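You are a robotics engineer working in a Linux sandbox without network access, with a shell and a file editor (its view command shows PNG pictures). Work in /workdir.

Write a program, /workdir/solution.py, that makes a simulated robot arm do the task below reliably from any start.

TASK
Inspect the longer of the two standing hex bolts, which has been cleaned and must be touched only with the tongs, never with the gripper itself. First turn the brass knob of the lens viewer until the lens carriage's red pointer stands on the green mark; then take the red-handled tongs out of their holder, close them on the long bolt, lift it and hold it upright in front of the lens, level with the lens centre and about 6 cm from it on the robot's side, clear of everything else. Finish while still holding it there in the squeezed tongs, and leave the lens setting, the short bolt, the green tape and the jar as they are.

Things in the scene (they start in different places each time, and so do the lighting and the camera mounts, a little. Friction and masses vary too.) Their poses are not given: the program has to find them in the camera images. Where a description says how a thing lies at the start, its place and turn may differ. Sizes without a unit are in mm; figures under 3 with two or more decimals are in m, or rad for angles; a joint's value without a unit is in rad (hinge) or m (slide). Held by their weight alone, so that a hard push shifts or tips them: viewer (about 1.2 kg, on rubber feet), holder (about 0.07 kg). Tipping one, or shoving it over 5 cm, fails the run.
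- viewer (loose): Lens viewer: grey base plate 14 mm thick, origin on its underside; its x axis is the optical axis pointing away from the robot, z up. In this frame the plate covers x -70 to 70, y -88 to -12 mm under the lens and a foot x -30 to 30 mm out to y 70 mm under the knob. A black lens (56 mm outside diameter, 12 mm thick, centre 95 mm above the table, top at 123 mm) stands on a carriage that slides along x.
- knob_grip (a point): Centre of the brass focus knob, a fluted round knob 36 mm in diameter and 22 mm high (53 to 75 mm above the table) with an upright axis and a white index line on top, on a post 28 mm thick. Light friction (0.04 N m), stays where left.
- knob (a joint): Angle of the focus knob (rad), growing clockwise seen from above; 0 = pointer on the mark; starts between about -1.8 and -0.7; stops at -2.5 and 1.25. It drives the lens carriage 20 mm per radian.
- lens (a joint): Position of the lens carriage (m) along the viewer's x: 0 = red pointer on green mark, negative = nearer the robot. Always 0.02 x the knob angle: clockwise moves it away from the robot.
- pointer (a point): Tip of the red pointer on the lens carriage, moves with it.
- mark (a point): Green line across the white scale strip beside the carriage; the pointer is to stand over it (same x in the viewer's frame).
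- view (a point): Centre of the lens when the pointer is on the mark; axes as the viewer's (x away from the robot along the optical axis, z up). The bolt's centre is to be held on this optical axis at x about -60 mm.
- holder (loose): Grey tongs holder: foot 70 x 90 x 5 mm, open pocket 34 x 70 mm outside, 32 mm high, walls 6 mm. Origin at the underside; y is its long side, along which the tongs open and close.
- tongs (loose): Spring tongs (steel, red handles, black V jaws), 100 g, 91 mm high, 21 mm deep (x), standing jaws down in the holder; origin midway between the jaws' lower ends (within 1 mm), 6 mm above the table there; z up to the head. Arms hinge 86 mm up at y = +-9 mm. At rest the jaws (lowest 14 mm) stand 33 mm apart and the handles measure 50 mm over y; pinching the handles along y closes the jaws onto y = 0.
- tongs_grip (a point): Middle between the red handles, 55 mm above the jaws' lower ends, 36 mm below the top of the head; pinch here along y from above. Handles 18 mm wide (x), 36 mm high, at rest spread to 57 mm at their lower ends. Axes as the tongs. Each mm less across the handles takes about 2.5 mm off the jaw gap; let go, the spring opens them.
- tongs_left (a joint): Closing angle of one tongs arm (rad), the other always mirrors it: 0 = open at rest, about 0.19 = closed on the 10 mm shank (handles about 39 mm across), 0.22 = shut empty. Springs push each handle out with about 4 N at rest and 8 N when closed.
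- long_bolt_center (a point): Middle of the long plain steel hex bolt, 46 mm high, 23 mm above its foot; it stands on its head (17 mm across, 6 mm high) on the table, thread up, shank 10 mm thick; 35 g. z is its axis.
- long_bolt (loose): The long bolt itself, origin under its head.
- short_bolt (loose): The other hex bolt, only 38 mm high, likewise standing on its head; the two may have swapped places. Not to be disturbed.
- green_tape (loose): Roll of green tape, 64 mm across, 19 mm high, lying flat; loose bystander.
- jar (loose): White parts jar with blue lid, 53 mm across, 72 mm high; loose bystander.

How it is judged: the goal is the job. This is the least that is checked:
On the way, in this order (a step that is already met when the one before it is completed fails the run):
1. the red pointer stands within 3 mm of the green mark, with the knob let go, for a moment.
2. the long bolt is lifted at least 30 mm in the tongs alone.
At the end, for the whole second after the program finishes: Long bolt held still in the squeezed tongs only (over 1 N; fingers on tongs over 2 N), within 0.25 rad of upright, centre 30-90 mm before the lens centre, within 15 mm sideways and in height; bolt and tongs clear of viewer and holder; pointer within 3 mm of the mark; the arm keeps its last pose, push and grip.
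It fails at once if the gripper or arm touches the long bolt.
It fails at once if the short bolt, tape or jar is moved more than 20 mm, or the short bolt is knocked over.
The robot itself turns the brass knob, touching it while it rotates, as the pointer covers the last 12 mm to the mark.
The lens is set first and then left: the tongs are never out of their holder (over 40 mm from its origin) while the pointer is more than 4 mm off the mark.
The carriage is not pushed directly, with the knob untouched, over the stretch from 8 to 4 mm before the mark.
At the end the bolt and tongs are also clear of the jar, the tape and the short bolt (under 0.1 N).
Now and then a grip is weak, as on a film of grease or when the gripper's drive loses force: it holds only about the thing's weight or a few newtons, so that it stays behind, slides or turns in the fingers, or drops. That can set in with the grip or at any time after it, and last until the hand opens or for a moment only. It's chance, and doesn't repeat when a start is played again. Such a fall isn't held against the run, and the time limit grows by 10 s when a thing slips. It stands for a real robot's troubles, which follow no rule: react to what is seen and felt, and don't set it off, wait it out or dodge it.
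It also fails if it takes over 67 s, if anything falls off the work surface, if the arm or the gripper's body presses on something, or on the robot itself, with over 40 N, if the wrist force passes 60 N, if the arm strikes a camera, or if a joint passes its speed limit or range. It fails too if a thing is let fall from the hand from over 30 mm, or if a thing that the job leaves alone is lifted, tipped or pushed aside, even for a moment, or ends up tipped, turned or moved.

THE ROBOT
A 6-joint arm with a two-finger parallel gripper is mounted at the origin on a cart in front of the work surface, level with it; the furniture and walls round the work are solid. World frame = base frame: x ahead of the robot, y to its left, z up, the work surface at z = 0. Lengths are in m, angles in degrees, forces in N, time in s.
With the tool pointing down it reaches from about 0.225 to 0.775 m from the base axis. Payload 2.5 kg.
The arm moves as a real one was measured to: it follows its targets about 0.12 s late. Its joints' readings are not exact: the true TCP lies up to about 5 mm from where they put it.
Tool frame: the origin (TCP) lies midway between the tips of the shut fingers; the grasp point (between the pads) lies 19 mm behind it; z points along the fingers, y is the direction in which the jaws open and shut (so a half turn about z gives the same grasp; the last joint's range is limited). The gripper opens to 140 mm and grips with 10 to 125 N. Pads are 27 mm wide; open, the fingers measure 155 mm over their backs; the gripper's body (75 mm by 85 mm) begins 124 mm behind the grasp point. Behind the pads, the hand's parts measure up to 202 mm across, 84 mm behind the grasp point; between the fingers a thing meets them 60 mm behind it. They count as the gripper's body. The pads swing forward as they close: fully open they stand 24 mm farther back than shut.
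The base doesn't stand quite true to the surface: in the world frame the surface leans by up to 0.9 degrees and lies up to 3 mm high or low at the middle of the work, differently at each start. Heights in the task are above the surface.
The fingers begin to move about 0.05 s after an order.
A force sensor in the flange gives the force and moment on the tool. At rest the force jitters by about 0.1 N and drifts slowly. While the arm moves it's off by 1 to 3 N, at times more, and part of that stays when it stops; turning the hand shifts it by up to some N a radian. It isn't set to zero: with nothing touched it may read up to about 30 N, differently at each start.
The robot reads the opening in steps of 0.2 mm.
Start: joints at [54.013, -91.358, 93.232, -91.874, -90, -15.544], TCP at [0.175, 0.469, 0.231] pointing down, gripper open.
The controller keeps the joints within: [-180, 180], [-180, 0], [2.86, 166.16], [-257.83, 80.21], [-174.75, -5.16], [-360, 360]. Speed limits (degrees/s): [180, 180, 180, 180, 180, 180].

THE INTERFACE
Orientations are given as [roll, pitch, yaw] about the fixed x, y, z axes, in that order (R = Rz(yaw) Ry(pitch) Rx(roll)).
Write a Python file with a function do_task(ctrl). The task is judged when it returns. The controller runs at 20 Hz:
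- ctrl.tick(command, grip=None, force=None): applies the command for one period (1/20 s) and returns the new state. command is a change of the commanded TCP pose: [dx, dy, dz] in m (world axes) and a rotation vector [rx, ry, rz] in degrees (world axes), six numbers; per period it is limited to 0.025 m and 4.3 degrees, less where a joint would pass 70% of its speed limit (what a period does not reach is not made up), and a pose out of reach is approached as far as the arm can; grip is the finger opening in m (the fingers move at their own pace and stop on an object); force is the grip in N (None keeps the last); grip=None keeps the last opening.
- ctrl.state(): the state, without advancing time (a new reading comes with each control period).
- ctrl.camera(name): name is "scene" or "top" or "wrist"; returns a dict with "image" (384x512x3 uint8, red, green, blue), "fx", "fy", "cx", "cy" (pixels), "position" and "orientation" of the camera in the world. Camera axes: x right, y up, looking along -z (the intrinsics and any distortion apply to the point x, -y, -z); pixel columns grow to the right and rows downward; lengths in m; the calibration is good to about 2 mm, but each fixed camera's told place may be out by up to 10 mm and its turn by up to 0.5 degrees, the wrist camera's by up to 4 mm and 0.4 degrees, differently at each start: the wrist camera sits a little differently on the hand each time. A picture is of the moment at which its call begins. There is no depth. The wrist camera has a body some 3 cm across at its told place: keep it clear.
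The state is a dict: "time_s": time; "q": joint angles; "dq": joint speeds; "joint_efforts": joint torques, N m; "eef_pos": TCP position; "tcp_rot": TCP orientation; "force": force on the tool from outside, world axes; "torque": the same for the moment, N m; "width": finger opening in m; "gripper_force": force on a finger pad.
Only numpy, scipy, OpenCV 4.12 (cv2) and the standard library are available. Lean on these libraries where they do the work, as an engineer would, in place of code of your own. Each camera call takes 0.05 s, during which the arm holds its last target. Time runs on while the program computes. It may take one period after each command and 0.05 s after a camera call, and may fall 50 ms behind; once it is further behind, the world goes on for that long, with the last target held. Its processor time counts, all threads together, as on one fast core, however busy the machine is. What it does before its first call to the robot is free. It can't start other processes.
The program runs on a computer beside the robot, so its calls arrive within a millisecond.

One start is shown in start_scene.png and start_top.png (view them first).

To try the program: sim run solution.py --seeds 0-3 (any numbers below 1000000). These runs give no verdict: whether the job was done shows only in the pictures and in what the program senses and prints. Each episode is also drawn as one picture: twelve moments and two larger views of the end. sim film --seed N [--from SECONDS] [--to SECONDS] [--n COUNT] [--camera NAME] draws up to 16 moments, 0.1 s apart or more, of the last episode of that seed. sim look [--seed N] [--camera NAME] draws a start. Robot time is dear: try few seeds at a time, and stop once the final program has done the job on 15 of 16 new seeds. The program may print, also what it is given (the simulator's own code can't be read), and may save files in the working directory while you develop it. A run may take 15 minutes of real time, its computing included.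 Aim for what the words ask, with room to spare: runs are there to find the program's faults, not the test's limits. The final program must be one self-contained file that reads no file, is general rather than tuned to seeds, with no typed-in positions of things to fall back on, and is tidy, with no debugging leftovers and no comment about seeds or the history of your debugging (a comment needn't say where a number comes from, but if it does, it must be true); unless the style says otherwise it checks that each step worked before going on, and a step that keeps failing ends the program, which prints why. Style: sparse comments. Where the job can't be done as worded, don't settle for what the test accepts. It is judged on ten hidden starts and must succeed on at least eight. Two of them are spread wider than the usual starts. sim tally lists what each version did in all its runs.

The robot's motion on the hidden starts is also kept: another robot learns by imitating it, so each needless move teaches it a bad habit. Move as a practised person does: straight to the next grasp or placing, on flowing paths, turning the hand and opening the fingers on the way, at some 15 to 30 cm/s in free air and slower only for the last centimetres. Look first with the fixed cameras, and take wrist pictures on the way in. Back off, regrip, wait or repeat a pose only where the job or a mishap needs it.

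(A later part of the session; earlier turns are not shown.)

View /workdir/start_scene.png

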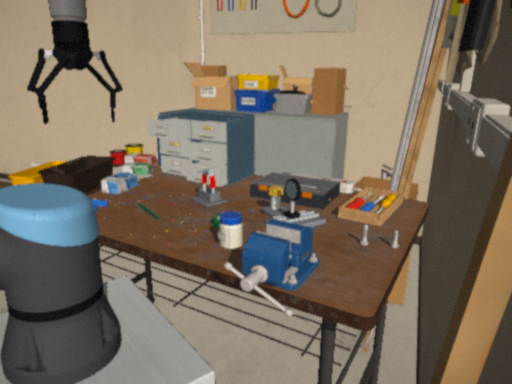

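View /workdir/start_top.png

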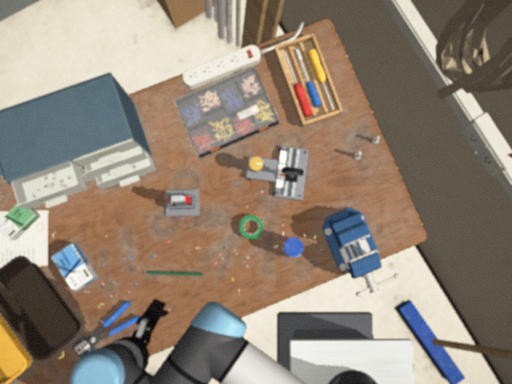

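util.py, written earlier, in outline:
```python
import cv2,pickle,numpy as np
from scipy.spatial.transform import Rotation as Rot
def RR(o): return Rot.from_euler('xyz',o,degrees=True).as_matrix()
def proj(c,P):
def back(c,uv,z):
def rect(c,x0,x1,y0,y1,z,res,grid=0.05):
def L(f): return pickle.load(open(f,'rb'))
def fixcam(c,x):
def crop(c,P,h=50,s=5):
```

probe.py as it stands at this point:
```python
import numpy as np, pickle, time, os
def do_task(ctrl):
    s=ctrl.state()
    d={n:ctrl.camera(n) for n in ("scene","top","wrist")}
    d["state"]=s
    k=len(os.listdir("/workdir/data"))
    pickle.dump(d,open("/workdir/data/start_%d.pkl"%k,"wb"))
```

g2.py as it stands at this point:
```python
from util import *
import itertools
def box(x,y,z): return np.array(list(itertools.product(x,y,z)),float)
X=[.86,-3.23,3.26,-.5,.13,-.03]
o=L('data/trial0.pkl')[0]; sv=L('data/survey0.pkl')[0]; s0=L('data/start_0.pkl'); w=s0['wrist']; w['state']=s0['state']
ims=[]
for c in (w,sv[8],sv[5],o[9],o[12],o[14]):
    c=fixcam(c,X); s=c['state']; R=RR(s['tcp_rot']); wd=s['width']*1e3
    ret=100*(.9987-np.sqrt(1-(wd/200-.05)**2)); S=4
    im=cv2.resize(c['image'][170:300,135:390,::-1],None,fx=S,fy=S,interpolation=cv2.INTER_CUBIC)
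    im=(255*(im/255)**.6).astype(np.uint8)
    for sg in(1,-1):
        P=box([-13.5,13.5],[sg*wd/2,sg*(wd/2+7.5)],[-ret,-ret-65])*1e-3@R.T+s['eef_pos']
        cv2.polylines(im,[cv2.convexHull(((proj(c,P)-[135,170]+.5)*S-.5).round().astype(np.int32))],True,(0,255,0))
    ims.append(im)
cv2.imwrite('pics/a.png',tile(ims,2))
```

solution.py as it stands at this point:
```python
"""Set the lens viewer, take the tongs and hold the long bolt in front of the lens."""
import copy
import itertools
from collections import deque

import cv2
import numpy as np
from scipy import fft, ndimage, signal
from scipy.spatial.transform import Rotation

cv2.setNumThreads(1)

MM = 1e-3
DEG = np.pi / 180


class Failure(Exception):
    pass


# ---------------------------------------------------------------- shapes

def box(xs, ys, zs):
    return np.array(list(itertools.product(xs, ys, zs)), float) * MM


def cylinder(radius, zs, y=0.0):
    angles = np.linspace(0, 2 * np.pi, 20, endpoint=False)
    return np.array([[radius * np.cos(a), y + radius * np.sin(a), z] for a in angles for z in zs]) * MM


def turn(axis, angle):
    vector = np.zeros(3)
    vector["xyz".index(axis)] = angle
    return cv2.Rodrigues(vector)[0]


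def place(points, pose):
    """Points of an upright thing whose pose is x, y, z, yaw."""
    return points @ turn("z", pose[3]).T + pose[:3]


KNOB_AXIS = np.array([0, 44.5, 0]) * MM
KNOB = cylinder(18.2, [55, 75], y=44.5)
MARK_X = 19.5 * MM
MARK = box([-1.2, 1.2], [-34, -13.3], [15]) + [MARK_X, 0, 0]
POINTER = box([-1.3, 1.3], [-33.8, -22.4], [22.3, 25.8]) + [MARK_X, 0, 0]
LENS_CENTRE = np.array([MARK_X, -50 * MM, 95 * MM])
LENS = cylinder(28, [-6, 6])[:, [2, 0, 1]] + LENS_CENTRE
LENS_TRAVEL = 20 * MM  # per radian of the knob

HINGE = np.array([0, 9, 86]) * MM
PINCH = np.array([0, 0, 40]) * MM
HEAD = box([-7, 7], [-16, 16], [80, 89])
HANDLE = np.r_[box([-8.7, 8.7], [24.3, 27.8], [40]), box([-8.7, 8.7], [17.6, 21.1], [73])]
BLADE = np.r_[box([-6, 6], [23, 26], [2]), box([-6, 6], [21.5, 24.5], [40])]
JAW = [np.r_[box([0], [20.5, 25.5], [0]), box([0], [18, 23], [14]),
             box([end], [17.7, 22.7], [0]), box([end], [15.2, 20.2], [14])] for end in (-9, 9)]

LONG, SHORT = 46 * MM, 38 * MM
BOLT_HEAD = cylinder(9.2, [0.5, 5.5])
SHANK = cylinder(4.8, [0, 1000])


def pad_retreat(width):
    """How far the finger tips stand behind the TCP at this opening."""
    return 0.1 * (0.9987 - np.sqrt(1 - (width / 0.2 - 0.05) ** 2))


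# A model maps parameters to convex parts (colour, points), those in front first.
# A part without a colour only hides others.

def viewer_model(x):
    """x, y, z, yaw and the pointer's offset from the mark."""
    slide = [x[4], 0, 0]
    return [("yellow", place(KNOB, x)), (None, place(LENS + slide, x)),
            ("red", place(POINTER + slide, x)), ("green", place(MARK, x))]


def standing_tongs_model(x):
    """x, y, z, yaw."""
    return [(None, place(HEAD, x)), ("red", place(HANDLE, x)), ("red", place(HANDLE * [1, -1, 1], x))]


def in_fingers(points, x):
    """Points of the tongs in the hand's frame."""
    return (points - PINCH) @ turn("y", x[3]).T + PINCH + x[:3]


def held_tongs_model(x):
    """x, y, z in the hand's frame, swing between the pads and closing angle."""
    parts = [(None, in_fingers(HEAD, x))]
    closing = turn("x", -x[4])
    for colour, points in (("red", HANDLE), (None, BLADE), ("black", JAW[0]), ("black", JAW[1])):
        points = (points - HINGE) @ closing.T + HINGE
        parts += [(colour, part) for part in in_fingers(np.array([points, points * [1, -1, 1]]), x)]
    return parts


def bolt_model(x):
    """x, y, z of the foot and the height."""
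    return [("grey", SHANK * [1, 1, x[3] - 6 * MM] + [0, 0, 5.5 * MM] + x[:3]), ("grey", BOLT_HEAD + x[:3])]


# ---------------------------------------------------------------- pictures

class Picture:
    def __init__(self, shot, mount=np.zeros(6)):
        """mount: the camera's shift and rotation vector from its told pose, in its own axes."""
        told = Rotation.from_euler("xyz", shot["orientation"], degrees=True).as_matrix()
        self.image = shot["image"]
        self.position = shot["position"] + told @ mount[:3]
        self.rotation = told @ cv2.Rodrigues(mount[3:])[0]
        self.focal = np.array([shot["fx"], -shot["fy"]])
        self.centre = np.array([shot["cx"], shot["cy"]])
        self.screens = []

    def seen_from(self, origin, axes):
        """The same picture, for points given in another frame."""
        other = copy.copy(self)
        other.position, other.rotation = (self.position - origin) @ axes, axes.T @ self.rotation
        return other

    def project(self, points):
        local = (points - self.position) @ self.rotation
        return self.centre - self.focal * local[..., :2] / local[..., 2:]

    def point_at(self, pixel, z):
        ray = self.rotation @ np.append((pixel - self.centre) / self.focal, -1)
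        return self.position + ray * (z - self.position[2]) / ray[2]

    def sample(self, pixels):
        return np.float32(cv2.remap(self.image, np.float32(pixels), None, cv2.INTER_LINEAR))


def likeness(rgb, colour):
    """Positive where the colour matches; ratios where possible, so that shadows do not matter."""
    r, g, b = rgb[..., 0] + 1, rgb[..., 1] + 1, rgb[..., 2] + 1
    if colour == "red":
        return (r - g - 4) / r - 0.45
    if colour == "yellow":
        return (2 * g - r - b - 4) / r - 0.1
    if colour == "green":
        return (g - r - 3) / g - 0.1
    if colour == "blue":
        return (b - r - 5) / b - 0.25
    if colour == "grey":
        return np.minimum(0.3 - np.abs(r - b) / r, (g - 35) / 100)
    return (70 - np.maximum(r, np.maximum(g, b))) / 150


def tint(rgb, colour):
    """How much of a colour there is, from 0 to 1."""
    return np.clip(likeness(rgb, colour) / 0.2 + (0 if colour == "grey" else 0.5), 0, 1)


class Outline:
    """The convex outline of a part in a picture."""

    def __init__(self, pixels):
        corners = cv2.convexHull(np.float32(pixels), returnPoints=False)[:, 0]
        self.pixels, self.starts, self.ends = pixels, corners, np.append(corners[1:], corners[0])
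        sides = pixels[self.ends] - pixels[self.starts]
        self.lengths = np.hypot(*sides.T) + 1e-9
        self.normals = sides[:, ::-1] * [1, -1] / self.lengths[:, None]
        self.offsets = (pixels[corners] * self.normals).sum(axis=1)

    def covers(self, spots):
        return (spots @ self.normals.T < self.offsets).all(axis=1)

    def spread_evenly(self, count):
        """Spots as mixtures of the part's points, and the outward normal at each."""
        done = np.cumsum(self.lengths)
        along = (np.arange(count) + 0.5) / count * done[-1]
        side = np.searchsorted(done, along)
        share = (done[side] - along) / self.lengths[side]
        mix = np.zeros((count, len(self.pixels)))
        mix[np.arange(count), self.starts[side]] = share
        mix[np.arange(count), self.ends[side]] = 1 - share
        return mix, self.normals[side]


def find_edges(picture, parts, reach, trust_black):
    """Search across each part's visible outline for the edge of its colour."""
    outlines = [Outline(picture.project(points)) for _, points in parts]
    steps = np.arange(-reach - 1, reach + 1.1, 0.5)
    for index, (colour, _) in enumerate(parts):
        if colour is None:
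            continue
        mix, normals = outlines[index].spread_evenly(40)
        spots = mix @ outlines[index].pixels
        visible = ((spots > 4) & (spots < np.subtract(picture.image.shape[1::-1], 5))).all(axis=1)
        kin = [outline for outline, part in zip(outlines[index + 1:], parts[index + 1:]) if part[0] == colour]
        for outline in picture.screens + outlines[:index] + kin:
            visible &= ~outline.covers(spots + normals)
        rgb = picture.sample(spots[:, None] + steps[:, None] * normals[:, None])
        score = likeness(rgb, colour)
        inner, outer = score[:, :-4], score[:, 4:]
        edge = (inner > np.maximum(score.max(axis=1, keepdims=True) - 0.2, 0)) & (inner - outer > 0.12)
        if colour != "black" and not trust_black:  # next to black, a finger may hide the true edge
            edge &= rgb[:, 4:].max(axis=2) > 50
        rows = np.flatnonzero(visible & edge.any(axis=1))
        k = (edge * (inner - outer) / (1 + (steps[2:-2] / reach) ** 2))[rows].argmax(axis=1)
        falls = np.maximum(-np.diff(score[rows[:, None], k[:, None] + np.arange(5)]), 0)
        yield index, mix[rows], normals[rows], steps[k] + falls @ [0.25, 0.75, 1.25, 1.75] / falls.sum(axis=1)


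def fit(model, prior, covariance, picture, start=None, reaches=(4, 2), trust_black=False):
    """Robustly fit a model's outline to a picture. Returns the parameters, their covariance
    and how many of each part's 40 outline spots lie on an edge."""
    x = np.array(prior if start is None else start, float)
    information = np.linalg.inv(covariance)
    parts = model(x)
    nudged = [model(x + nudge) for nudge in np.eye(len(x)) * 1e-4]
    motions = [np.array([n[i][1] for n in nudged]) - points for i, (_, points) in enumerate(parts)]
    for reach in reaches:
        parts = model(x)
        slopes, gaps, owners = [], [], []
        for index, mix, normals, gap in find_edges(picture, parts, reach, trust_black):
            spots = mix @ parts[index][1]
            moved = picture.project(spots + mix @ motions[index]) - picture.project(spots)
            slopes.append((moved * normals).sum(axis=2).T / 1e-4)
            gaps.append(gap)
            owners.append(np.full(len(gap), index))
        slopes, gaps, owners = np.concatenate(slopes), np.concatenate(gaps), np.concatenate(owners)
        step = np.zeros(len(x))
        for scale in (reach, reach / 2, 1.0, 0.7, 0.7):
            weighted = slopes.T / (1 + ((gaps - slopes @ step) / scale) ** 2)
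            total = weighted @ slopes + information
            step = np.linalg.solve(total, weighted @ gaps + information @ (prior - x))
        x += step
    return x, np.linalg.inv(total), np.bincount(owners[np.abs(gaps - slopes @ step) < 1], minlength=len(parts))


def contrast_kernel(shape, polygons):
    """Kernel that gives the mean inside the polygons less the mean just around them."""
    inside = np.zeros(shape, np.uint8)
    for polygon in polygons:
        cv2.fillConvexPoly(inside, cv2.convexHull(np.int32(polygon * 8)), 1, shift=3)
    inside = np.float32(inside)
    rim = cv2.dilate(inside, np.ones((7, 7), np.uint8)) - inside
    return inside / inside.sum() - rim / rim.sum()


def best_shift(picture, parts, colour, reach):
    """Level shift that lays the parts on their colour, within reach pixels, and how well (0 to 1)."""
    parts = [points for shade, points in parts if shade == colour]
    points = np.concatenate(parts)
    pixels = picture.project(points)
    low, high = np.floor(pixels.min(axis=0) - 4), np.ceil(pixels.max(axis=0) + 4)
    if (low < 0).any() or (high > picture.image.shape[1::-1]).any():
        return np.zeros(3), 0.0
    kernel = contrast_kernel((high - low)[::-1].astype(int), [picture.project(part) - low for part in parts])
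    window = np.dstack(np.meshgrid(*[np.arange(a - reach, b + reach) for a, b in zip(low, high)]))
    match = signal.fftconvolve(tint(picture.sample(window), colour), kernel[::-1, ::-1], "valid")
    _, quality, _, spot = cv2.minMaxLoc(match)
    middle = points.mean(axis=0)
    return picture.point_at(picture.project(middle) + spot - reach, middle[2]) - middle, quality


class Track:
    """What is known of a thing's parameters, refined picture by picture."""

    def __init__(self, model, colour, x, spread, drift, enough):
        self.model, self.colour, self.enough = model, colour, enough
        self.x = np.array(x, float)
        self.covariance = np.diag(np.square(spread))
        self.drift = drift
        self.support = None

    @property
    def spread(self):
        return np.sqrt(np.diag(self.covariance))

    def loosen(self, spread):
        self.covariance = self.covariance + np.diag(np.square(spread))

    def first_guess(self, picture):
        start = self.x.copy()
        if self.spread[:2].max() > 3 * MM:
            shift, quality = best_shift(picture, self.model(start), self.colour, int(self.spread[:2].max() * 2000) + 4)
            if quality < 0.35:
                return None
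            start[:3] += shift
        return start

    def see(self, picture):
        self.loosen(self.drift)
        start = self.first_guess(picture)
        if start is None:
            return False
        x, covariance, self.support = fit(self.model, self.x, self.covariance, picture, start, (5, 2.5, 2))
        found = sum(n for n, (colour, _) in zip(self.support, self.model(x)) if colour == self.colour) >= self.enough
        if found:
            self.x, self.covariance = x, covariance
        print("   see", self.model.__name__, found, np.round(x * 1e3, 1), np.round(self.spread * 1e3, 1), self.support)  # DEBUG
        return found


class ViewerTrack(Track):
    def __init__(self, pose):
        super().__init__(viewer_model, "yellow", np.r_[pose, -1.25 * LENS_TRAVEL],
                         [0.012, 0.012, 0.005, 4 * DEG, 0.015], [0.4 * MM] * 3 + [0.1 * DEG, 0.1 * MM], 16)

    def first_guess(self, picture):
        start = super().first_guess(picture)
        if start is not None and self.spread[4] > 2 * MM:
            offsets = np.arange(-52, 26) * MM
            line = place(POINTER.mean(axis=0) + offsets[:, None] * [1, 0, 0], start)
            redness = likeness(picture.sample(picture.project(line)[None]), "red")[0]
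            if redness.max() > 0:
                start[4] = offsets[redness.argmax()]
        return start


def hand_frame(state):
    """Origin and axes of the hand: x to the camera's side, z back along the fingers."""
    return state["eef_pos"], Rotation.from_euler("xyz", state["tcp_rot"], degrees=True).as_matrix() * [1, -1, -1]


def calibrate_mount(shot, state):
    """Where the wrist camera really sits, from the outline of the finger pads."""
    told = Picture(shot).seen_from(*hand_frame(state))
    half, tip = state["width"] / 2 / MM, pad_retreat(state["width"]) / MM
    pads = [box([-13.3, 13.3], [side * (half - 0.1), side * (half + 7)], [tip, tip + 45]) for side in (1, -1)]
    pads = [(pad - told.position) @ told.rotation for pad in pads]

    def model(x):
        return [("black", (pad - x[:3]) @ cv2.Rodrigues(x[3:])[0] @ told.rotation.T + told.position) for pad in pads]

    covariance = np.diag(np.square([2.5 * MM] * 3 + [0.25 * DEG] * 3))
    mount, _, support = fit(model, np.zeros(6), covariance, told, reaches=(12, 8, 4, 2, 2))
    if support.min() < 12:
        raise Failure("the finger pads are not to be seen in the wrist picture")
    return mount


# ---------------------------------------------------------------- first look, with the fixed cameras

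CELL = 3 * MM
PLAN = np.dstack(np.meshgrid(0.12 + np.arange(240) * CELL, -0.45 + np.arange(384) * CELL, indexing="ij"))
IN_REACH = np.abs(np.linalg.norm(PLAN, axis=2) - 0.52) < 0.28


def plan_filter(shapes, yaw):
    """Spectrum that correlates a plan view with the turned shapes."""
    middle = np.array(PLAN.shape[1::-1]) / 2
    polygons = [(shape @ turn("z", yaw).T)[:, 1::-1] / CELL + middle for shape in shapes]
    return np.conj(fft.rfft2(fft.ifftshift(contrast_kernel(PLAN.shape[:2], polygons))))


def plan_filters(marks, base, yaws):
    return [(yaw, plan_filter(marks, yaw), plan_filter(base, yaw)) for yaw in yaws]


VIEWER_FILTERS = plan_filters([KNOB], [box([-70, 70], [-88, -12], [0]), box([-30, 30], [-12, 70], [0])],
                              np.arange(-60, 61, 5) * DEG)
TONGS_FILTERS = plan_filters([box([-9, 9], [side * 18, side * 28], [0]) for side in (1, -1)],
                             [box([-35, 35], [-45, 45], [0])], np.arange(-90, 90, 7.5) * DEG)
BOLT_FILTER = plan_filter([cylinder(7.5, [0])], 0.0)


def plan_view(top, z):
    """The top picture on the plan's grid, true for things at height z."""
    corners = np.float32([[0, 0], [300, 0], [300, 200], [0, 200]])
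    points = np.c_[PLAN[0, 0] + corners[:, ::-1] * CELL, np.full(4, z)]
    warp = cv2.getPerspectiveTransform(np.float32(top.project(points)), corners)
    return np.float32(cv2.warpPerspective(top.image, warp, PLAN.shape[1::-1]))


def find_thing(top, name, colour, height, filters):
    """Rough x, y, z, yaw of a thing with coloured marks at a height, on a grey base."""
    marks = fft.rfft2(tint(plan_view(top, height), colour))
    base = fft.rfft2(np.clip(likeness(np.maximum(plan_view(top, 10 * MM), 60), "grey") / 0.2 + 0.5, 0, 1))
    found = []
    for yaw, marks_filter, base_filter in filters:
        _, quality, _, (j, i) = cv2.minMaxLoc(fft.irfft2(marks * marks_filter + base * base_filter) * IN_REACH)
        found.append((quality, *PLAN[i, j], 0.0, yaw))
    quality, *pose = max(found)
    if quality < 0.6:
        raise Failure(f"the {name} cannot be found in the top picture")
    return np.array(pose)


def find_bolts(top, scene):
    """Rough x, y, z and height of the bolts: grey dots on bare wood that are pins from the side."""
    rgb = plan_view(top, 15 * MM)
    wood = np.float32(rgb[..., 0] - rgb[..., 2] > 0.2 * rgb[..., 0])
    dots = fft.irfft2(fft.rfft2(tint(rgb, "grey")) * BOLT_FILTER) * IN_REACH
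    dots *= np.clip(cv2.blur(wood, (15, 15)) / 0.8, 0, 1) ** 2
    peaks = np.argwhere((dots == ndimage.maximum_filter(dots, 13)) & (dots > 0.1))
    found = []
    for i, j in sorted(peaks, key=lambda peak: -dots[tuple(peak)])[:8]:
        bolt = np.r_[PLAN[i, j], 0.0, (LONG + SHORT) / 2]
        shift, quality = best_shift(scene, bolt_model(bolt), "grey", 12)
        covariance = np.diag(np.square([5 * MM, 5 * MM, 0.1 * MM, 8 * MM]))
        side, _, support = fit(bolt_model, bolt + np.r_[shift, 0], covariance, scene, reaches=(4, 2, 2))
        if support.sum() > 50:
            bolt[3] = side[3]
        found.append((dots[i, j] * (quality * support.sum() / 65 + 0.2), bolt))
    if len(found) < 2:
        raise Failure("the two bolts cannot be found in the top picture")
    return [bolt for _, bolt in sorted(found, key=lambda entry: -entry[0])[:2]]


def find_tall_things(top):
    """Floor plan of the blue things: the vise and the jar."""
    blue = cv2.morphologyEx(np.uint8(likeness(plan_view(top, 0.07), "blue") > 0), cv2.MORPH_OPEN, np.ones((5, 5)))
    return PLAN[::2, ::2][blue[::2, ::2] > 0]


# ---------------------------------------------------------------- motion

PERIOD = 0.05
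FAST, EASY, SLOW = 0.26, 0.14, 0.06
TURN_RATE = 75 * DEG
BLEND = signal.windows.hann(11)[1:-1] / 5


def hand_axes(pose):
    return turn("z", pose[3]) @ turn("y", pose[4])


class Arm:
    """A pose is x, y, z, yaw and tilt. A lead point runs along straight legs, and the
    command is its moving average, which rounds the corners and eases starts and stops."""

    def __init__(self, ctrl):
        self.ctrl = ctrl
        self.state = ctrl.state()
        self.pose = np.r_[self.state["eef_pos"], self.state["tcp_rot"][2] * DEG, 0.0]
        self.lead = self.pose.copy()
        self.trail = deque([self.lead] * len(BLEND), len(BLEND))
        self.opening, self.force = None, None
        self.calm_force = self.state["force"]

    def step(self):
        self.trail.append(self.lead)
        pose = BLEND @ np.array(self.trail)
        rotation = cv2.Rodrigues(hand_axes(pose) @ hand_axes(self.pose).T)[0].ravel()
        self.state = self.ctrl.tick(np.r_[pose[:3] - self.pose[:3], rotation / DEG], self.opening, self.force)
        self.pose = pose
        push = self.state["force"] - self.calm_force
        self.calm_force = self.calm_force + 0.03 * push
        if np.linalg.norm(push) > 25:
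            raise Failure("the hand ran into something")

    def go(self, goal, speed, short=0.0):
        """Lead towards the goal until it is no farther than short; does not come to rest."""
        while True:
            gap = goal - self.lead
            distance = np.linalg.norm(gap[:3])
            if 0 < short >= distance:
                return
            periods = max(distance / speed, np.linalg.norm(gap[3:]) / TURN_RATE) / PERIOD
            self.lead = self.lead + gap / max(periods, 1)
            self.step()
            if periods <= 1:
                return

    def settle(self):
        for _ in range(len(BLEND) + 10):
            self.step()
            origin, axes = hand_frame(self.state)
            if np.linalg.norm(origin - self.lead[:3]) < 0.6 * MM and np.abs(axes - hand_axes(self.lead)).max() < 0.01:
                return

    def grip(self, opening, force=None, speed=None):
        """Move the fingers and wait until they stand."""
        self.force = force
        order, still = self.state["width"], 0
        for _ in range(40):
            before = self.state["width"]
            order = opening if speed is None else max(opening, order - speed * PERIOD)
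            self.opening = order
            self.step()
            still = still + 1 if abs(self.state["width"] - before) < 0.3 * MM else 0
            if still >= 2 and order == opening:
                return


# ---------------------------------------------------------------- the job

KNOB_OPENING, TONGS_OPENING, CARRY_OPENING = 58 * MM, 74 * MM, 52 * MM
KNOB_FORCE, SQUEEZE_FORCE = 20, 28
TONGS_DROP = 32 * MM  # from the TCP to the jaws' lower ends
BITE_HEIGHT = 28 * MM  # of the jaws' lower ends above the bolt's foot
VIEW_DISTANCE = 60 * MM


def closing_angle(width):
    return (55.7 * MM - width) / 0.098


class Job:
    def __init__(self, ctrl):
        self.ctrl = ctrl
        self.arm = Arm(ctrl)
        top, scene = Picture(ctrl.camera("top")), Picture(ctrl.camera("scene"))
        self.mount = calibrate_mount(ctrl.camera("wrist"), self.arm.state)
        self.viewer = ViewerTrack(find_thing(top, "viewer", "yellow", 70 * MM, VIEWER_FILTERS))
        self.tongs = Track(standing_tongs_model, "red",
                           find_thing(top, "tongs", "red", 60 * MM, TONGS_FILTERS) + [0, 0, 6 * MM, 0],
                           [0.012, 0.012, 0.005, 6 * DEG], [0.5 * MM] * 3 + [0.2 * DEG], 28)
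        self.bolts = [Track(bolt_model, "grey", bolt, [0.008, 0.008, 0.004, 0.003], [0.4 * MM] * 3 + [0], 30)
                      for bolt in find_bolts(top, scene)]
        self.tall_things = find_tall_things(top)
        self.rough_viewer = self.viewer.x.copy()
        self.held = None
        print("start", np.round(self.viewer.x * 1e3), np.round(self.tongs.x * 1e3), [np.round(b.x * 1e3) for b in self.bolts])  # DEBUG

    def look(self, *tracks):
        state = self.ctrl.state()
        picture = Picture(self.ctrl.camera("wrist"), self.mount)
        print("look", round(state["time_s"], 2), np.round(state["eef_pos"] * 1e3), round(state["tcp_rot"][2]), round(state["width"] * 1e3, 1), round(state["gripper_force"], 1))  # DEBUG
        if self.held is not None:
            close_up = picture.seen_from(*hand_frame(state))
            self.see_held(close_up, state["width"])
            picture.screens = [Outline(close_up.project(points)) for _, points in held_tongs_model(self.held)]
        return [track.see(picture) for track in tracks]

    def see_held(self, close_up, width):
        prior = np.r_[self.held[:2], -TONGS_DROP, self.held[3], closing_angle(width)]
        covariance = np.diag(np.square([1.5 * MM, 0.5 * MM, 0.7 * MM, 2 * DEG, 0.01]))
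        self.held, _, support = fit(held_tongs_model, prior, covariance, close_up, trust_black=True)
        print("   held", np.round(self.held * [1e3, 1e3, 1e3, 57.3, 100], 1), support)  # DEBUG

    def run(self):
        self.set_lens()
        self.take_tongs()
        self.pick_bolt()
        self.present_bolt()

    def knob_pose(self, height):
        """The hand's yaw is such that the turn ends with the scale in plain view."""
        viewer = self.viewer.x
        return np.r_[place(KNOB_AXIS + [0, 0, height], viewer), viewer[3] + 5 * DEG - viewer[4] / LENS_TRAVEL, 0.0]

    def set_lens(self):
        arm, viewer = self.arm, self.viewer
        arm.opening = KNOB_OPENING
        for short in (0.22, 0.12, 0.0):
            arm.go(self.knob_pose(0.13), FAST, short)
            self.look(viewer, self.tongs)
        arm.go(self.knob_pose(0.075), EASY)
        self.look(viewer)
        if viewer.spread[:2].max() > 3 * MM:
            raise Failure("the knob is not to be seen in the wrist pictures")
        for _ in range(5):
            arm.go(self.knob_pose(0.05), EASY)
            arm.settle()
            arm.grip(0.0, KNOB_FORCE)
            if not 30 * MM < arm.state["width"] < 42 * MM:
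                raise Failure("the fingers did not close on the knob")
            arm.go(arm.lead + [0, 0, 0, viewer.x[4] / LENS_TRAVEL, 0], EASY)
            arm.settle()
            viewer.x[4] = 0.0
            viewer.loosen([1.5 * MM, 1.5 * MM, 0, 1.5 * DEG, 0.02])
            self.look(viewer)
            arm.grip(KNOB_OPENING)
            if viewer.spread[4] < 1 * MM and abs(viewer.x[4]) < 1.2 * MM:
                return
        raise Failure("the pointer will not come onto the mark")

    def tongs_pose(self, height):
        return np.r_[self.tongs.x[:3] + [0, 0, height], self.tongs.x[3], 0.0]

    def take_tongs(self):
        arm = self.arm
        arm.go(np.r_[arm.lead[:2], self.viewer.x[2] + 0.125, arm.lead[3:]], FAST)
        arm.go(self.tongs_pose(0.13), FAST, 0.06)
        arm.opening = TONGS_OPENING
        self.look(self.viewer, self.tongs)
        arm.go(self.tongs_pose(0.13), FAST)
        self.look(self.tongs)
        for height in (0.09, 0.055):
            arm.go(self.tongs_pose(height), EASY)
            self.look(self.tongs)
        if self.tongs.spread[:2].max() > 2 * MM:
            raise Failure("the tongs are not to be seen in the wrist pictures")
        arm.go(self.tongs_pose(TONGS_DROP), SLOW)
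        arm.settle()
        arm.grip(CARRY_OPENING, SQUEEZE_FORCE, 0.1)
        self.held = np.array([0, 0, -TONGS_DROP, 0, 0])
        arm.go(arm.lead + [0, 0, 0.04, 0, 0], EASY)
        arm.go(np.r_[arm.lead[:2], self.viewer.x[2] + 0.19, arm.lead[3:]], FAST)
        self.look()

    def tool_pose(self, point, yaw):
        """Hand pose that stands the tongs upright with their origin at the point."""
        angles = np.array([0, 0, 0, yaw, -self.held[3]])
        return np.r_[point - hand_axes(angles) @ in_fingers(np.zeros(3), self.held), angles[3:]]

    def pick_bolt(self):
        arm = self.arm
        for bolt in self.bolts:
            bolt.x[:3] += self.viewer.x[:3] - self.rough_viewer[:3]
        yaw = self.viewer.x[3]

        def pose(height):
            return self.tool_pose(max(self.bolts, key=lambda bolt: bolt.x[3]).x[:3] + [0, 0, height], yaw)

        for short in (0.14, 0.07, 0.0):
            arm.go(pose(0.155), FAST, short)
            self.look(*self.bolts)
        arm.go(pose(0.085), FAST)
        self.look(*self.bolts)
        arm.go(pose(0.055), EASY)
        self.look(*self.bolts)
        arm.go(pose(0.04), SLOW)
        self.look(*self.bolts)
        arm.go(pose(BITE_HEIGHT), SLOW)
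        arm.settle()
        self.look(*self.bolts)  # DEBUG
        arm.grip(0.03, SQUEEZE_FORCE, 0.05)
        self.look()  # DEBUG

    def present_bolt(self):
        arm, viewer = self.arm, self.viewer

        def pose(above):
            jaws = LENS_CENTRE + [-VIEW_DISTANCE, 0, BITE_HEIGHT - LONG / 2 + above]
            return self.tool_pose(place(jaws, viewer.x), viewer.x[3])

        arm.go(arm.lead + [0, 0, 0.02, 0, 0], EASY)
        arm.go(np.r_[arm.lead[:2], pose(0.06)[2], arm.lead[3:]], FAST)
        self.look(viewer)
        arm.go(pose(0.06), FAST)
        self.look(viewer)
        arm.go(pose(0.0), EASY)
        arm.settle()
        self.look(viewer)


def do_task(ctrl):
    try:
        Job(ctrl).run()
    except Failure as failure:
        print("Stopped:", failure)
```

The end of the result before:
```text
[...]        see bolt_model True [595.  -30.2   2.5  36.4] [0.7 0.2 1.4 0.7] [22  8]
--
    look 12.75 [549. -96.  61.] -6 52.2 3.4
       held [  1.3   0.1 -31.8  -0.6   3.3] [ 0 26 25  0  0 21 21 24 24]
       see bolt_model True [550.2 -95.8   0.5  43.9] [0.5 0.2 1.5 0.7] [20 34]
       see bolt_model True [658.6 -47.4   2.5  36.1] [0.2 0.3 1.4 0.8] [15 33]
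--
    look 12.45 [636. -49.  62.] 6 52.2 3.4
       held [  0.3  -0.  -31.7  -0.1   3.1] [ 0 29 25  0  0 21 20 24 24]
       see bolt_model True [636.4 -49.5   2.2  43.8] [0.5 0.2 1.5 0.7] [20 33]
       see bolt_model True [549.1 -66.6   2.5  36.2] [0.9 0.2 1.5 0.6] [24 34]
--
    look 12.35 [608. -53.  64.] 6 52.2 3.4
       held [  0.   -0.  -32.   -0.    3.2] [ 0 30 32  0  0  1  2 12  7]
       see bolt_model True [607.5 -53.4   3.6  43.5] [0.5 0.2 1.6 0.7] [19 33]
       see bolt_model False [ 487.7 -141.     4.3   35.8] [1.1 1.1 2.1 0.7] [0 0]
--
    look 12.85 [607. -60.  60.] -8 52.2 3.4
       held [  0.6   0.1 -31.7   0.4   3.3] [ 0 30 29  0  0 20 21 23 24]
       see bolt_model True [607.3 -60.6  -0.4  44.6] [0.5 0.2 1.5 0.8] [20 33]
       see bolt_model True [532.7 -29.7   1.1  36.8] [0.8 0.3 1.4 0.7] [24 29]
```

```bash
cd /workdir; python3 - <<'E'
s=open('solution.py').read()
s=s.replace('''class Failure(Exception):
    pass
''','''class Failure(Exception):
    """The job cannot go on."""


class Slip(Exception):
    """The grip on the tongs has given way."""
''')
s=s.replace("return (70 - np.maximum(r, np.maximum(g, b))) / 150","return (90 - np.maximum(r, np.maximum(g, b))) / 150")
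s=s.replace("        self.support = None\n","")
s=s.replace("x, covariance, self.support = fit(self.model","x, covariance, support = fit(self.model").replace("zip(self.support,","zip(support,").replace("self.support)  # DEBUG","support)  # DEBUG")
a=s.index("def find_bolts"); b=s.index("def find_tall")
s=s[:a]+'''def find_bolts(top, scene, viewer, tongs):
    """Rough x, y, z and height of the bolts: grey dots on bare wood that are pins from the side."""
    rgb = plan_view(top, 15 * MM)
    wood = np.float32(rgb[..., 0] - rgb[..., 2] > 0.2 * rgb[..., 0])
    dots = fft.irfft2(fft.rfft2(tint(rgb, "grey")) * BOLT_FILTER) * IN_REACH
    dots *= np.clip(cv2.blur(wood, (15, 15)) / 0.8, 0, 1) ** 2
    for centre, radius in ((place(KNOB_AXIS, viewer), 0.05), (viewer, 0.09), (tongs, 0.065)):
        dots[np.linalg.norm(PLAN - centre[:2], axis=2) < radius] = 0
    peaks = np.argwhere((dots == ndimage.maximum_filter(dots, 13)) & (dots > 0.1))
    found = []
    for i, j in sorted(peaks, key=lambda peak: -dots[tuple(peak)])[:6]:
        bolt = np.r_[PLAN[i, j], 0.0, (LONG + SHORT) / 2]
        shift, quality = best_shift(scene, bolt_model(bolt), "grey", 12)
        covariance = np.diag(np.square([5 * MM, 5 * MM, 0.1 * MM, 8 * MM]))
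        side, _, support = fit(bolt_model, bolt + np.r_[shift, 0], covariance, scene, reaches=(4, 2, 2))
        if support.sum() > 50:
            bolt[3] = side[3]
        found.append((dots[i, j] * (quality * support.sum() / 65 + 0.6), bolt))
        print("   cand", np.round(bolt * 1e3), round(dots[i, j], 2), round(quality, 2), support.sum(), round(found[-1][0], 2))  # DEBUG
    if len(found) < 2:
        raise Failure("the two bolts cannot be found in the top picture")
    return [bolt for _, bolt in sorted(found, key=lambda entry: -entry[0])[:2]]


'''+s[b:]
s=s.replace('''        self.calm_force = self.state["force"]
''','''        self.calm_force = self.state["force"]
        self.sound_widths = None
''')
s=s.replace('''            raise Failure("the hand ran into something")
''','''            raise Failure("the hand ran into something")
        if self.sound_widths and not self.grips_within(*self.sound_widths):
            raise Slip("the fingers no longer feel the same grip")

    def grips_within(self, least, most):
        return least < self.state["width"] < most and self.state["gripper_force"] > 2
''')
s=s.replace('''    def settle(self):''','''    def rise(self, z, speed):
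        if z > self.lead[2]:
            self.go(np.r_[self.lead[:2], z, self.lead[3:]], speed)

    def settle(self):''')
s=s.replace('''    def grip(self, opening, force=None, speed=None):
        """Move the fingers and wait until they stand."""
        self.force = force
''','''    def grip(self, opening, force=None, speed=None):
        """Move the fingers and wait until they stand."""
        self.force, self.sound_widths = force, None
''')
a=s.index("KNOB_OPENING, TONGS_OPENING")
s=s[:a]+'''KNOB_OPENING, TONGS_OPENING, CARRY_OPENING = 58 * MM, 74 * MM, 52 * MM
KNOB_FORCE, SQUEEZE_FORCE = 15, 28
ON_KNOB, ON_OPEN_TONGS, ON_SHANK = (30 * MM, 42 * MM), (50.5 * MM, 53.5 * MM), (36.8 * MM, 41 * MM)
TONGS_DROP = 32 * MM  # from the TCP to the jaws' lower ends
BITE_HEIGHT = 28 * MM  # of the jaws' lower ends above the bolt's foot
OVER_ALL = 155 * MM  # a height that clears the lens
VIEW_DISTANCE = 60 * MM


def fit_held(close_up, width, guess, spread, reaches):
    """The tongs' pose in the hand, and how many outline spots bear it out."""
    touch = max(37 * MM, pad_retreat(width) - guess[2])
    closing = (55.7 * MM - 0.38 * (touch - 37 * MM) - width) / (2 * (HINGE[2] - touch))
    x, _, support = fit(held_tongs_model, np.r_[guess[:4], closing], np.diag(np.square(spread)), close_up,
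                        reaches=reaches, trust_black=True)
    return x, support.sum()


def distance_to_segment(points, a, b):
    share = np.clip((points - a) @ (b - a) / ((b - a) @ (b - a) + 1e-12), 0, 1)
    return np.linalg.norm(points - a - share[:, None] * (b - a), axis=1).min(initial=1.0)


class Job:
    def __init__(self, ctrl):
        self.ctrl = ctrl
        self.arm = Arm(ctrl)
        top, scene = Picture(ctrl.camera("top")), Picture(ctrl.camera("scene"))
        self.mount = calibrate_mount(ctrl.camera("wrist"), self.arm.state)
        self.rough_viewer = find_thing(top, "viewer", "yellow", 70 * MM, VIEWER_FILTERS)
        rough_tongs = find_thing(top, "tongs", "red", 60 * MM, TONGS_FILTERS)
        self.viewer = ViewerTrack(self.rough_viewer)
        self.tongs = Track(standing_tongs_model, "red", rough_tongs + [0, 0, 6 * MM, 0],
                           [0.012, 0.012, 0.005, 6 * DEG], [0.5 * MM] * 3 + [0.2 * DEG], 28)
        self.bolts = [Track(bolt_model, "grey", bolt, [0.008, 0.008, 0.004, 0.003], [0.4 * MM] * 3 + [0], 30)
                      for bolt in find_bolts(top, scene, self.rough_viewer, rough_tongs)]
        self.tall_things = find_tall_things(top)
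        self.holder = None
        self.held = None
        self.bolt_lifted = False

    def run(self):
        self.set_lens()
        self.correct_first_look()
        for _ in range(4):
            try:
                self.take_tongs()
                self.pick_bolt()
                self.present_bolt()
                return
            except Slip as slip:
                print("Taking the tongs afresh:", slip)
                self.let_go_of_tongs()
        raise Failure("the grip on the tongs keeps giving way")

    def look(self, *tracks):
        """Take a wrist picture. Tells for each track whether its thing was seen."""
        state = self.ctrl.state()
        picture = Picture(self.ctrl.camera("wrist"), self.mount)
        print("look", round(state["time_s"], 2), np.round(state["eef_pos"] * 1e3), round(state["tcp_rot"][2]), round(state["width"] * 1e3, 1), round(state["gripper_force"], 1))  # DEBUG
        if self.held is not None:
            close_up = picture.seen_from(*hand_frame(state))
            self.follow_held(close_up, state["width"])
            picture.screens = [Outline(close_up.project(points)) for _, points in held_tongs_model(self.held)]
        return [track.see(picture) for track in tracks]

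    def follow_held(self, close_up, width):
        before = self.held
        x, support = fit_held(close_up, width, before, [1.5 * MM, 0.5 * MM, 0.1 * MM, 2 * DEG, 0.01], (4, 2))
        print("   held", np.round(x * [1e3, 1e3, 1e3, 57.3, 100], 1), support)  # DEBUG
        if support >= 45 and abs(x[0] - before[0]) < 2.5 * MM and abs(x[3] - before[3]) < 4 * DEG:
            self.held = x
            return
        guesses = [[0, 0, -TONGS_DROP - slide * MM, swing * DEG]
                   for slide in range(0, 33, 8) for swing in (-24, -12, 0, 12, 24)]
        spread = [3 * MM, 0.5 * MM, 5 * MM, 8 * DEG, 0.02]
        x, support = max((fit_held(close_up, width, guess, spread, (6, 3, 2)) for guess in guesses), key=lambda f: f[1])
        print("   held wide", np.round(x * [1e3, 1e3, 1e3, 57.3, 100], 1), support)  # DEBUG
        if support < 30:
            raise Slip("the tongs are not to be seen in the hand")
        self.held = x

    def correct_first_look(self):
        """The viewer, now seen from close by, shows how far out the top camera is."""
        error = self.viewer.x[:3] - self.rough_viewer[:3]
        self.tall_things += error[:2]
        for bolt in self.bolts:
            bolt.x[:3] += error

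    def knob_pose(self, height):
        """The hand's yaw is such that the turn ends with the scale in plain view."""
        viewer = self.viewer.x
        return np.r_[place(KNOB_AXIS + [0, 0, height], viewer), viewer[3] + 5 * DEG - viewer[4] / LENS_TRAVEL, 0.0]

    def set_lens(self):
        arm, viewer = self.arm, self.viewer
        arm.opening = KNOB_OPENING
        for short in (0.22, 0.12, 0.0):
            arm.go(self.knob_pose(0.13), FAST, short)
            self.look(viewer, self.tongs)
        arm.go(self.knob_pose(0.075), EASY)
        self.look(viewer)
        if viewer.spread[:2].max() > 3 * MM:
            raise Failure("the knob is not to be seen in the wrist pictures")
        for _ in range(5):
            arm.go(self.knob_pose(0.05), EASY)
            arm.settle()
            arm.grip(0.0, KNOB_FORCE)
            if not ON_KNOB[0] < arm.state["width"] < ON_KNOB[1]:
                raise Failure("the fingers did not close on the knob")
            arm.go(arm.lead + [0, 0, 0, viewer.x[4] / LENS_TRAVEL, 0], EASY)
            arm.settle()
            viewer.x[4] = 0.0
            viewer.loosen([1.5 * MM, 1.5 * MM, 0, 1.5 * DEG, 0.02])
            self.look(viewer)
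            arm.grip(KNOB_OPENING)
            if viewer.spread[4] > 1 * MM:
                arm.go(self.knob_pose(0.09) + [0, 0, 0, -25 * DEG, 0], EASY)
                arm.settle()
                self.look(viewer)
            if viewer.spread[4] > 1 * MM:
                raise Failure("the pointer is not to be seen")
            if abs(viewer.x[4]) < 1.3 * MM:
                return
            print(f"Turning the knob again: the pointer is {viewer.x[4] / MM:.1f} mm off")
        raise Failure("the pointer will not come onto the mark")

    def take_tongs(self):
        arm, tongs = self.arm, self.tongs

        def pose(height):
            return np.r_[tongs.x[:3] + [0, 0, height], tongs.x[3], 0.0]

        if np.linalg.norm(arm.lead[:2] - tongs.x[:2]) > 8 * MM:
            arm.rise(pose(0.12)[2], FAST)
            arm.go(pose(0.125), FAST, 0.05)
            arm.opening = TONGS_OPENING
            self.look(self.viewer, tongs)
            arm.go(pose(0.125), FAST)
        for height in (0.085, 0.055):
            if arm.lead[2] > pose(height)[2]:
                arm.go(pose(height), EASY)
            self.look(tongs)
        if tongs.spread[:2].max() > 2.5 * MM:
            raise Failure("the tongs are not to be seen in the wrist pictures")
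        arm.go(pose(TONGS_DROP), SLOW)
        arm.settle()
        if self.holder is None:
            self.holder = tongs.x.copy()
        arm.grip(CARRY_OPENING, SQUEEZE_FORCE, 0.1)
        self.held = np.array([0, 0, -TONGS_DROP, 0, 0])
        arm.sound_widths = ON_OPEN_TONGS
        arm.rise(arm.lead[2] + 0.04, EASY)
        arm.rise(tongs.x[2] + OVER_ALL + TONGS_DROP - 6 * MM, FAST)
        self.look_while_carrying()

    def look_while_carrying(self, *tracks):
        seen = self.look(*tracks)
        if self.held[2] < -TONGS_DROP - 6 * MM or abs(self.held[0]) > 6 * MM or abs(self.held[3]) > 12 * DEG:
            raise Slip("the tongs have shifted in the fingers")
        return seen

    def carrying_pose(self, point, yaw):
        """Hand pose that holds the tongs upright with their origin at the point."""
        angles = np.array([0, 0, 0, yaw, -self.held[3] if abs(self.held[3]) > 3 * DEG else 0])
        return np.r_[point - hand_axes(angles) @ in_fingers(np.zeros(3), self.held), angles[3:]]

    @property
    def long_bolt(self):
        return max(self.bolts, key=lambda bolt: bolt.x[3])

    def roomy_yaw(self, bolt):
        """The yaw nearest the viewer's that keeps hand and tongs off whatever stands by the bolt."""
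        other = np.array([track.x[:2] for track in self.bolts if track is not bolt])
        obstacles = [(place(LENS, self.viewer.x)[:, :2], 42 * MM), (self.tall_things, 26 * MM), (other, 18 * MM)]

        def merit(yaw):
            across = turn("z", yaw)[:2, 1]
            room = min(distance_to_segment(points, bolt.x[:2] - half * across, bolt.x[:2] + half * across)
                       for points, half in obstacles)
            return min(room, 30 * MM) - 5 * MM * abs(yaw - self.viewer.x[3])

        return max(self.viewer.x[3] + np.arange(-40, 91, 10) * DEG, key=merit)

    def pick_bolt(self):
        arm = self.arm
        yaws = {bolt: self.roomy_yaw(bolt) for bolt in self.bolts}

        def pose(height):
            return self.carrying_pose(self.long_bolt.x[:3] + [0, 0, height], yaws[self.long_bolt])

        for short in (0.13, 0.05):
            arm.go(pose(OVER_ALL), FAST, short)
            self.look_while_carrying(*self.bolts)
        arm.go(pose(OVER_ALL), FAST)
        bolt = self.long_bolt
        print("   yaws", np.round(np.array(list(yaws.values())) / DEG))  # DEBUG
        for _ in range(3):
            arm.go(pose(0.085), FAST)
            self.look_while_carrying(bolt)
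            if bolt is not self.long_bolt or bolt.x[3] < SHORT + 3 * MM or bolt.spread[:2].max() > 2.5 * MM:
                raise Failure("the long bolt cannot be made out in the wrist pictures")
            arm.go(pose(0.052), EASY)
            self.look_while_carrying(bolt)
            arm.go(pose(BITE_HEIGHT), SLOW)
            arm.settle()
            arm.grip(30 * MM, SQUEEZE_FORCE, 0.05)
            firm = arm.state["gripper_force"] > SQUEEZE_FORCE / 2
            if firm and arm.grips_within(*ON_SHANK):
                arm.sound_widths = ON_SHANK
                return
            arm.grip(CARRY_OPENING, speed=0.05)
            bolt.loosen([4 * MM, 4 * MM, 0, 0])
            if not firm:
                raise Slip("the fingers are too weak to squeeze the tongs")
            print("Trying again: the jaws did not close on the shank")
            arm.sound_widths = ON_OPEN_TONGS
            arm.go(pose(0.085), EASY)
            arm.settle()
        raise Failure("the jaws keep missing the long bolt")

    def present_bolt(self):
        arm, viewer = self.arm, self.viewer

        def jaws():
            return place(LENS_CENTRE + [-VIEW_DISTANCE, 0, BITE_HEIGHT - LONG / 2], viewer.x)

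        def pose(above):
            return self.carrying_pose(jaws() + [0, 0, above], viewer.x[3])

        way = arm.lead[:2], jaws()[:2]
        arc = 10 * MM
        if distance_to_segment(self.tall_things, *way) < 40 * MM:
            arc = 50 * MM
        if distance_to_segment(place(LENS, viewer.x)[:, :2], *way) < 45 * MM:
            arc = 70 * MM
        self.bolt_lifted = True
        arm.rise(arm.lead[2] + 0.02, EASY)
        arm.rise(pose(arc)[2], FAST)
        self.look()
        arm.go(pose(arc), FAST, 0.03)
        self.look(viewer)
        arm.go(pose(arc), EASY)
        for _ in range(4):
            arm.go(pose(0.0), EASY)
            arm.settle()
            self.look(viewer)
            arm.step()
            error = np.abs(pose(0.0) - arm.lead)
            if error[:3].max() < 4 * MM and error[4] < 5 * DEG:
                if abs(viewer.x[4]) > 2.5 * MM:
                    raise Failure("the lens setting has been disturbed")
                print("Done: the long bolt is held before the lens")
                return
        raise Failure("the tongs keep sliding in the fingers")

    def let_go_of_tongs(self):
        """After a slip, stand the tongs in their holder, or find where they landed, and open the hand."""
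        arm, tongs = self.arm, self.tongs
        below = arm.state["eef_pos"][:2]
        arm.sound_widths = None
        arm.settle()
        if arm.state["gripper_force"] < 1:
            self.held = None
            arm.grip(TONGS_OPENING)
            if np.linalg.norm(below - self.holder[:2]) > 20 * MM:
                tongs.x = np.r_[below, self.viewer.x[2], arm.lead[3]]
            self.find_again(tongs, [0.012, 0.012, 0.003, 10 * DEG], "the tongs fell and are not standing")
        elif not self.bolt_lifted or not arm.grips_within(*ON_SHANK):
            try:
                self.look()
            except Slip as slip:
                raise Failure(slip) from None
        else:
            raise Failure("the tongs hang askew in the fingers, with the bolt in them")
        if self.bolt_lifted:
            self.bolt_lifted = False
            self.long_bolt.x[:2] = below
            self.find_again(self.long_bolt, [0.012, 0.012, 0, 0], "the bolt fell and is not standing")
        if self.held is not None:
            self.put_tongs_back()

    def find_again(self, track, spread, complaint):
        arm = self.arm
        arm.rise(self.viewer.x[2] + 0.13, EASY)
        arm.settle()
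        track.loosen(spread)
        if not self.look(track)[0]:
            raise Failure(complaint)

    def put_tongs_back(self):
        arm = self.arm

        def pose(height):
            return self.carrying_pose(self.holder[:3] + [0, 0, height], self.holder[3])

        if np.linalg.norm(arm.lead[:2] - pose(0.0)[:2]) > 3 * MM:
            arm.rise(pose(OVER_ALL)[2], FAST)
            arm.go(pose(OVER_ALL), FAST)
        if arm.lead[2] > pose(0.04)[2]:
            arm.go(pose(0.04), EASY)
            self.look()
        arm.go(pose(2 * MM), SLOW)
        arm.settle()
        self.held = None
        arm.grip(TONGS_OPENING, speed=0.1)
        self.tongs.x = self.holder.copy()
        self.tongs.loosen([2 * MM, 2 * MM, 0, 2 * DEG])


def do_task(ctrl):
    try:
        Job(ctrl).run()
    except (Failure, Slip) as reason:
        print("Stopped:", reason)
'''
s=s.replace('''order = opening if speed is None else max(opening, order - speed * PERIOD)''','''order = opening if speed is None else np.clip(opening, order - speed * PERIOD, order + speed * PERIOD)''')
s=s.replace('''        elif not self.bolt_lifted or not arm.grips_within(*ON_SHANK):
            try:
                self.look()
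            except Slip as slip:
                raise Failure(slip) from None
        else:
            raise Failure("the tongs hang askew in the fingers, with the bolt in them")
''','''        else:
            self.look()
''')
open('solution.py','w').write(s)
E
cat > t5.py <<'E'
from util import *
import solution as S, io, contextlib, re
np.set_printoptions(precision=2,suppress=True,linewidth=160,legacy='1.25')
for k in range(16):
    d=L('data/start_%d.pkl'%k); top=S.Picture(d['top']); sc=S.Picture(d['scene'])
    v=S.find_thing(top,'viewer','yellow',.07,S.VIEWER_FILTERS); g=S.find_thing(top,'tongs','red',.06,S.TONGS_FILTERS)
    b=io.StringIO()
    with contextlib.redirect_stdout(b): S.find_bolts(top,sc,v,g)
    print(k,' | '.join(re.sub(r'\s+',' ',x)[6:] for x in b.getvalue().splitlines()[:4]), S.calibrate_mount(d['wrist'],d['state'])[:3]*1e3)
sv=L('data/survey0.pkl')[0]
# wall foot line, triangulated from two wrist pictures
def plane(c,a,b):
    P=back(c,np.array([a,b],float),0); n=np.cross(P[0]-c['position'],P[1]-c['position']); return n/np.linalg.norm(n),c['position']
p1=plane(sv[13],(232,0),(360,250)); p2=plane(sv[14],(0,53),(511,148))
for x in (.4,.6,.8):
    A=np.array([p1[0][1:],p2[0][1:]]); r=[p[0]@p[1]-p[0][0]*x for p in(p1,p2)]; print(x,np.linalg.solve(A,r))
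E
python3 t5.py
```

```text
0 [567. -24. 0. 38.] 0.85 0.62 65 1.03 | [ 597. -108. 0. 47.] 0.79 0.7 66 1.04 | [477. 447. 0. 42.] 0.5 0.26 17 0.33 | [378. 519. 0. 42.] 0.48 0.13 17 0.3 [-0.91  1.85 -1.33]
1 [582. 15. 0. 46.] 0.71 0.44 66 0.75 | [621. -51. 0. 39.] 0.7 0.46 61 0.72 | [642. 396. 0. 42.] 0.51 0.15 18 0.33 | [360. 585. 0. 42.] 0.5 0.13 25 0.33 [ 2.31  1.12 -0.79]
2 [585. -21. 0. 48.] 0.82 0.54 59 0.89 | [654. -60. 0. 37.] 0.79 0.65 62 0.96 | [366. 564. 0. 42.] 0.5 0.19 28 0.34 | [471. 438. 0. 42.] 0.47 0.09 24 0.3 [-0.08 -0.17 -2.14]
3 [588. -48. 0. 38.] 0.83 0.58 65 0.97 | [633. -33. 0. 46.] 0.78 0.63 62 0.93 | [375. 579. 0. 42.] 0.53 0.13 24 0.35 | [480. 453. 0. 42.] 0.48 0.09 5 0.29 [-0.7   2.24  0.71]
4 [522. -33. 0. 39.] 0.85 0.52 65 0.95 | [639. -9. 0. 48.] 0.76 0.57 64 0.88 | [360. 576. 0. 42.] 0.46 0.18 22 0.3 | [315. 402. 0. 42.] 0.45 0.16 14 0.29 [-0.3  -1.61  1.93]
5 [528. -15. 0. 37.] 0.81 0.46 65 0.86 | [696. -57. 0. 46.] 0.74 0.52 66 0.83 | [606. 105. 0. 42.] 0.49 0.07 17 0.31 | [369. 573. 0. 42.] 0.47 0.11 16 0.3 [-0.9  -2.96 -0.01]
6 [597. -33. 0. 39.] 0.81 0.64 65 1.01 | [657. -15. 0. 48.] 0.72 0.72 65 0.96 | [321. 396. 0. 42.] 0.5 0.09 18 0.31 | [366. 570. 0. 42.] 0.49 0.15 24 0.32 [-1.11  0.48 -3.25]
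7 [555. -93. 0. 45.] 0.79 0.66 66 1.01 | [663. -45. 0. 38.] 0.76 0.56 60 0.85 | [366. 573. 0. 42.] 0.48 0.14 18 0.31 | [327. 519. 0. 42.] 0.43 0.14 18 0.28 [ 0.66  0.21 -1.43]
8 [546. -69. 0. 38.] 0.77 0.28 65 0.67 | [633. -51. 0. 46.] 0.73 0.35 63 0.68 | [609. 102. 0. 42.] 0.5 0.2 24 0.34 | [366. 570. 0. 42.] 0.48 0.14 23 0.31 [ 0.93  0.87 -1.19]
9 [ 498. -135. 0. 39.] 0.8 0.69 64 1.02 | [618. -48. 0. 46.] 0.76 0.74 66 1.03 | [378. 576. 0. 42.] 0.49 0.12 21 0.31 | [333. 405. 0. 42.] 0.42 0.11 25 0.27 [-1.57 -0.38 -1.35]
10 [ 411. -162. 0. 46.] 0.81 0.76 64 1.1 | [654. -63. 0. 38.] 0.77 0.68 62 0.96 | [354. 570. 0. 42.] 0.5 0.15 29 0.33 | [456. 444. 0. 42.] 0.49 0.05 16 0.3 [-1.35  2.2   1.38]
11 [531. -24. 0. 39.] 0.81 0.49 65 0.89 | [603. -54. 0. 47.] 0.73 0.59 65 0.87 | [369. 579. 0. 42.] 0.54 0.19 22 0.36 | [327. 519. 0. 42.] 0.47 0.18 25 0.31 [2.14 1.25 1.65]
12 [ 561. -105. 0. 38.] 0.83 0.67 64 1.04 | [651. -63. 0. 45.] 0.79 0.76 66 1.08 | [471. 453. 0. 42.] 0.44 0.02 7 0.27 | [369. 579. 0. 42.] 0.44 0.18 20 0.29 [ 0.35 -0.78 -3.22]
13 [537. -48. 0. 39.] 0.84 0.67 65 1.07 | [642. 57. 0. 47.] 0.82 0.69 67 1.08 | [567. 300. 0. 42.] 0.48 0.19 19 0.32 | [336. 525. 0. 42.] 0.48 0.12 23 0.31 [-1.94 -0.04 -2.02]
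14 [519. -87. 0. 39.] 0.78 0.64 65 0.97 | [711. 27. 0. 45.] 0.76 0.63 66 0.95 | [366. 525. 0. 42.] 0.5 0.18 25 0.34 | [288. 570. 0. 42.] 0.47 0.37 31 0.37 [-0.68  1.11 -0.56]
15 [ 441. -165. 0. 37.] 0.81 0.69 63 1.03 | [513. -99. 0. 45.] 0.79 0.71 66 1.05 | [321. 405. 0. 42.] 0.46 0.09 22 0.29 | [324. 477. 0. 42.] 0.45 0.09 16 0.28 [ 3.28 -0.21 -2.7 ]
0.4 [-0.38 -0.8 ]
0.6 [-0.26 -0.71]
0.8 [-0.14 -0.62]
```

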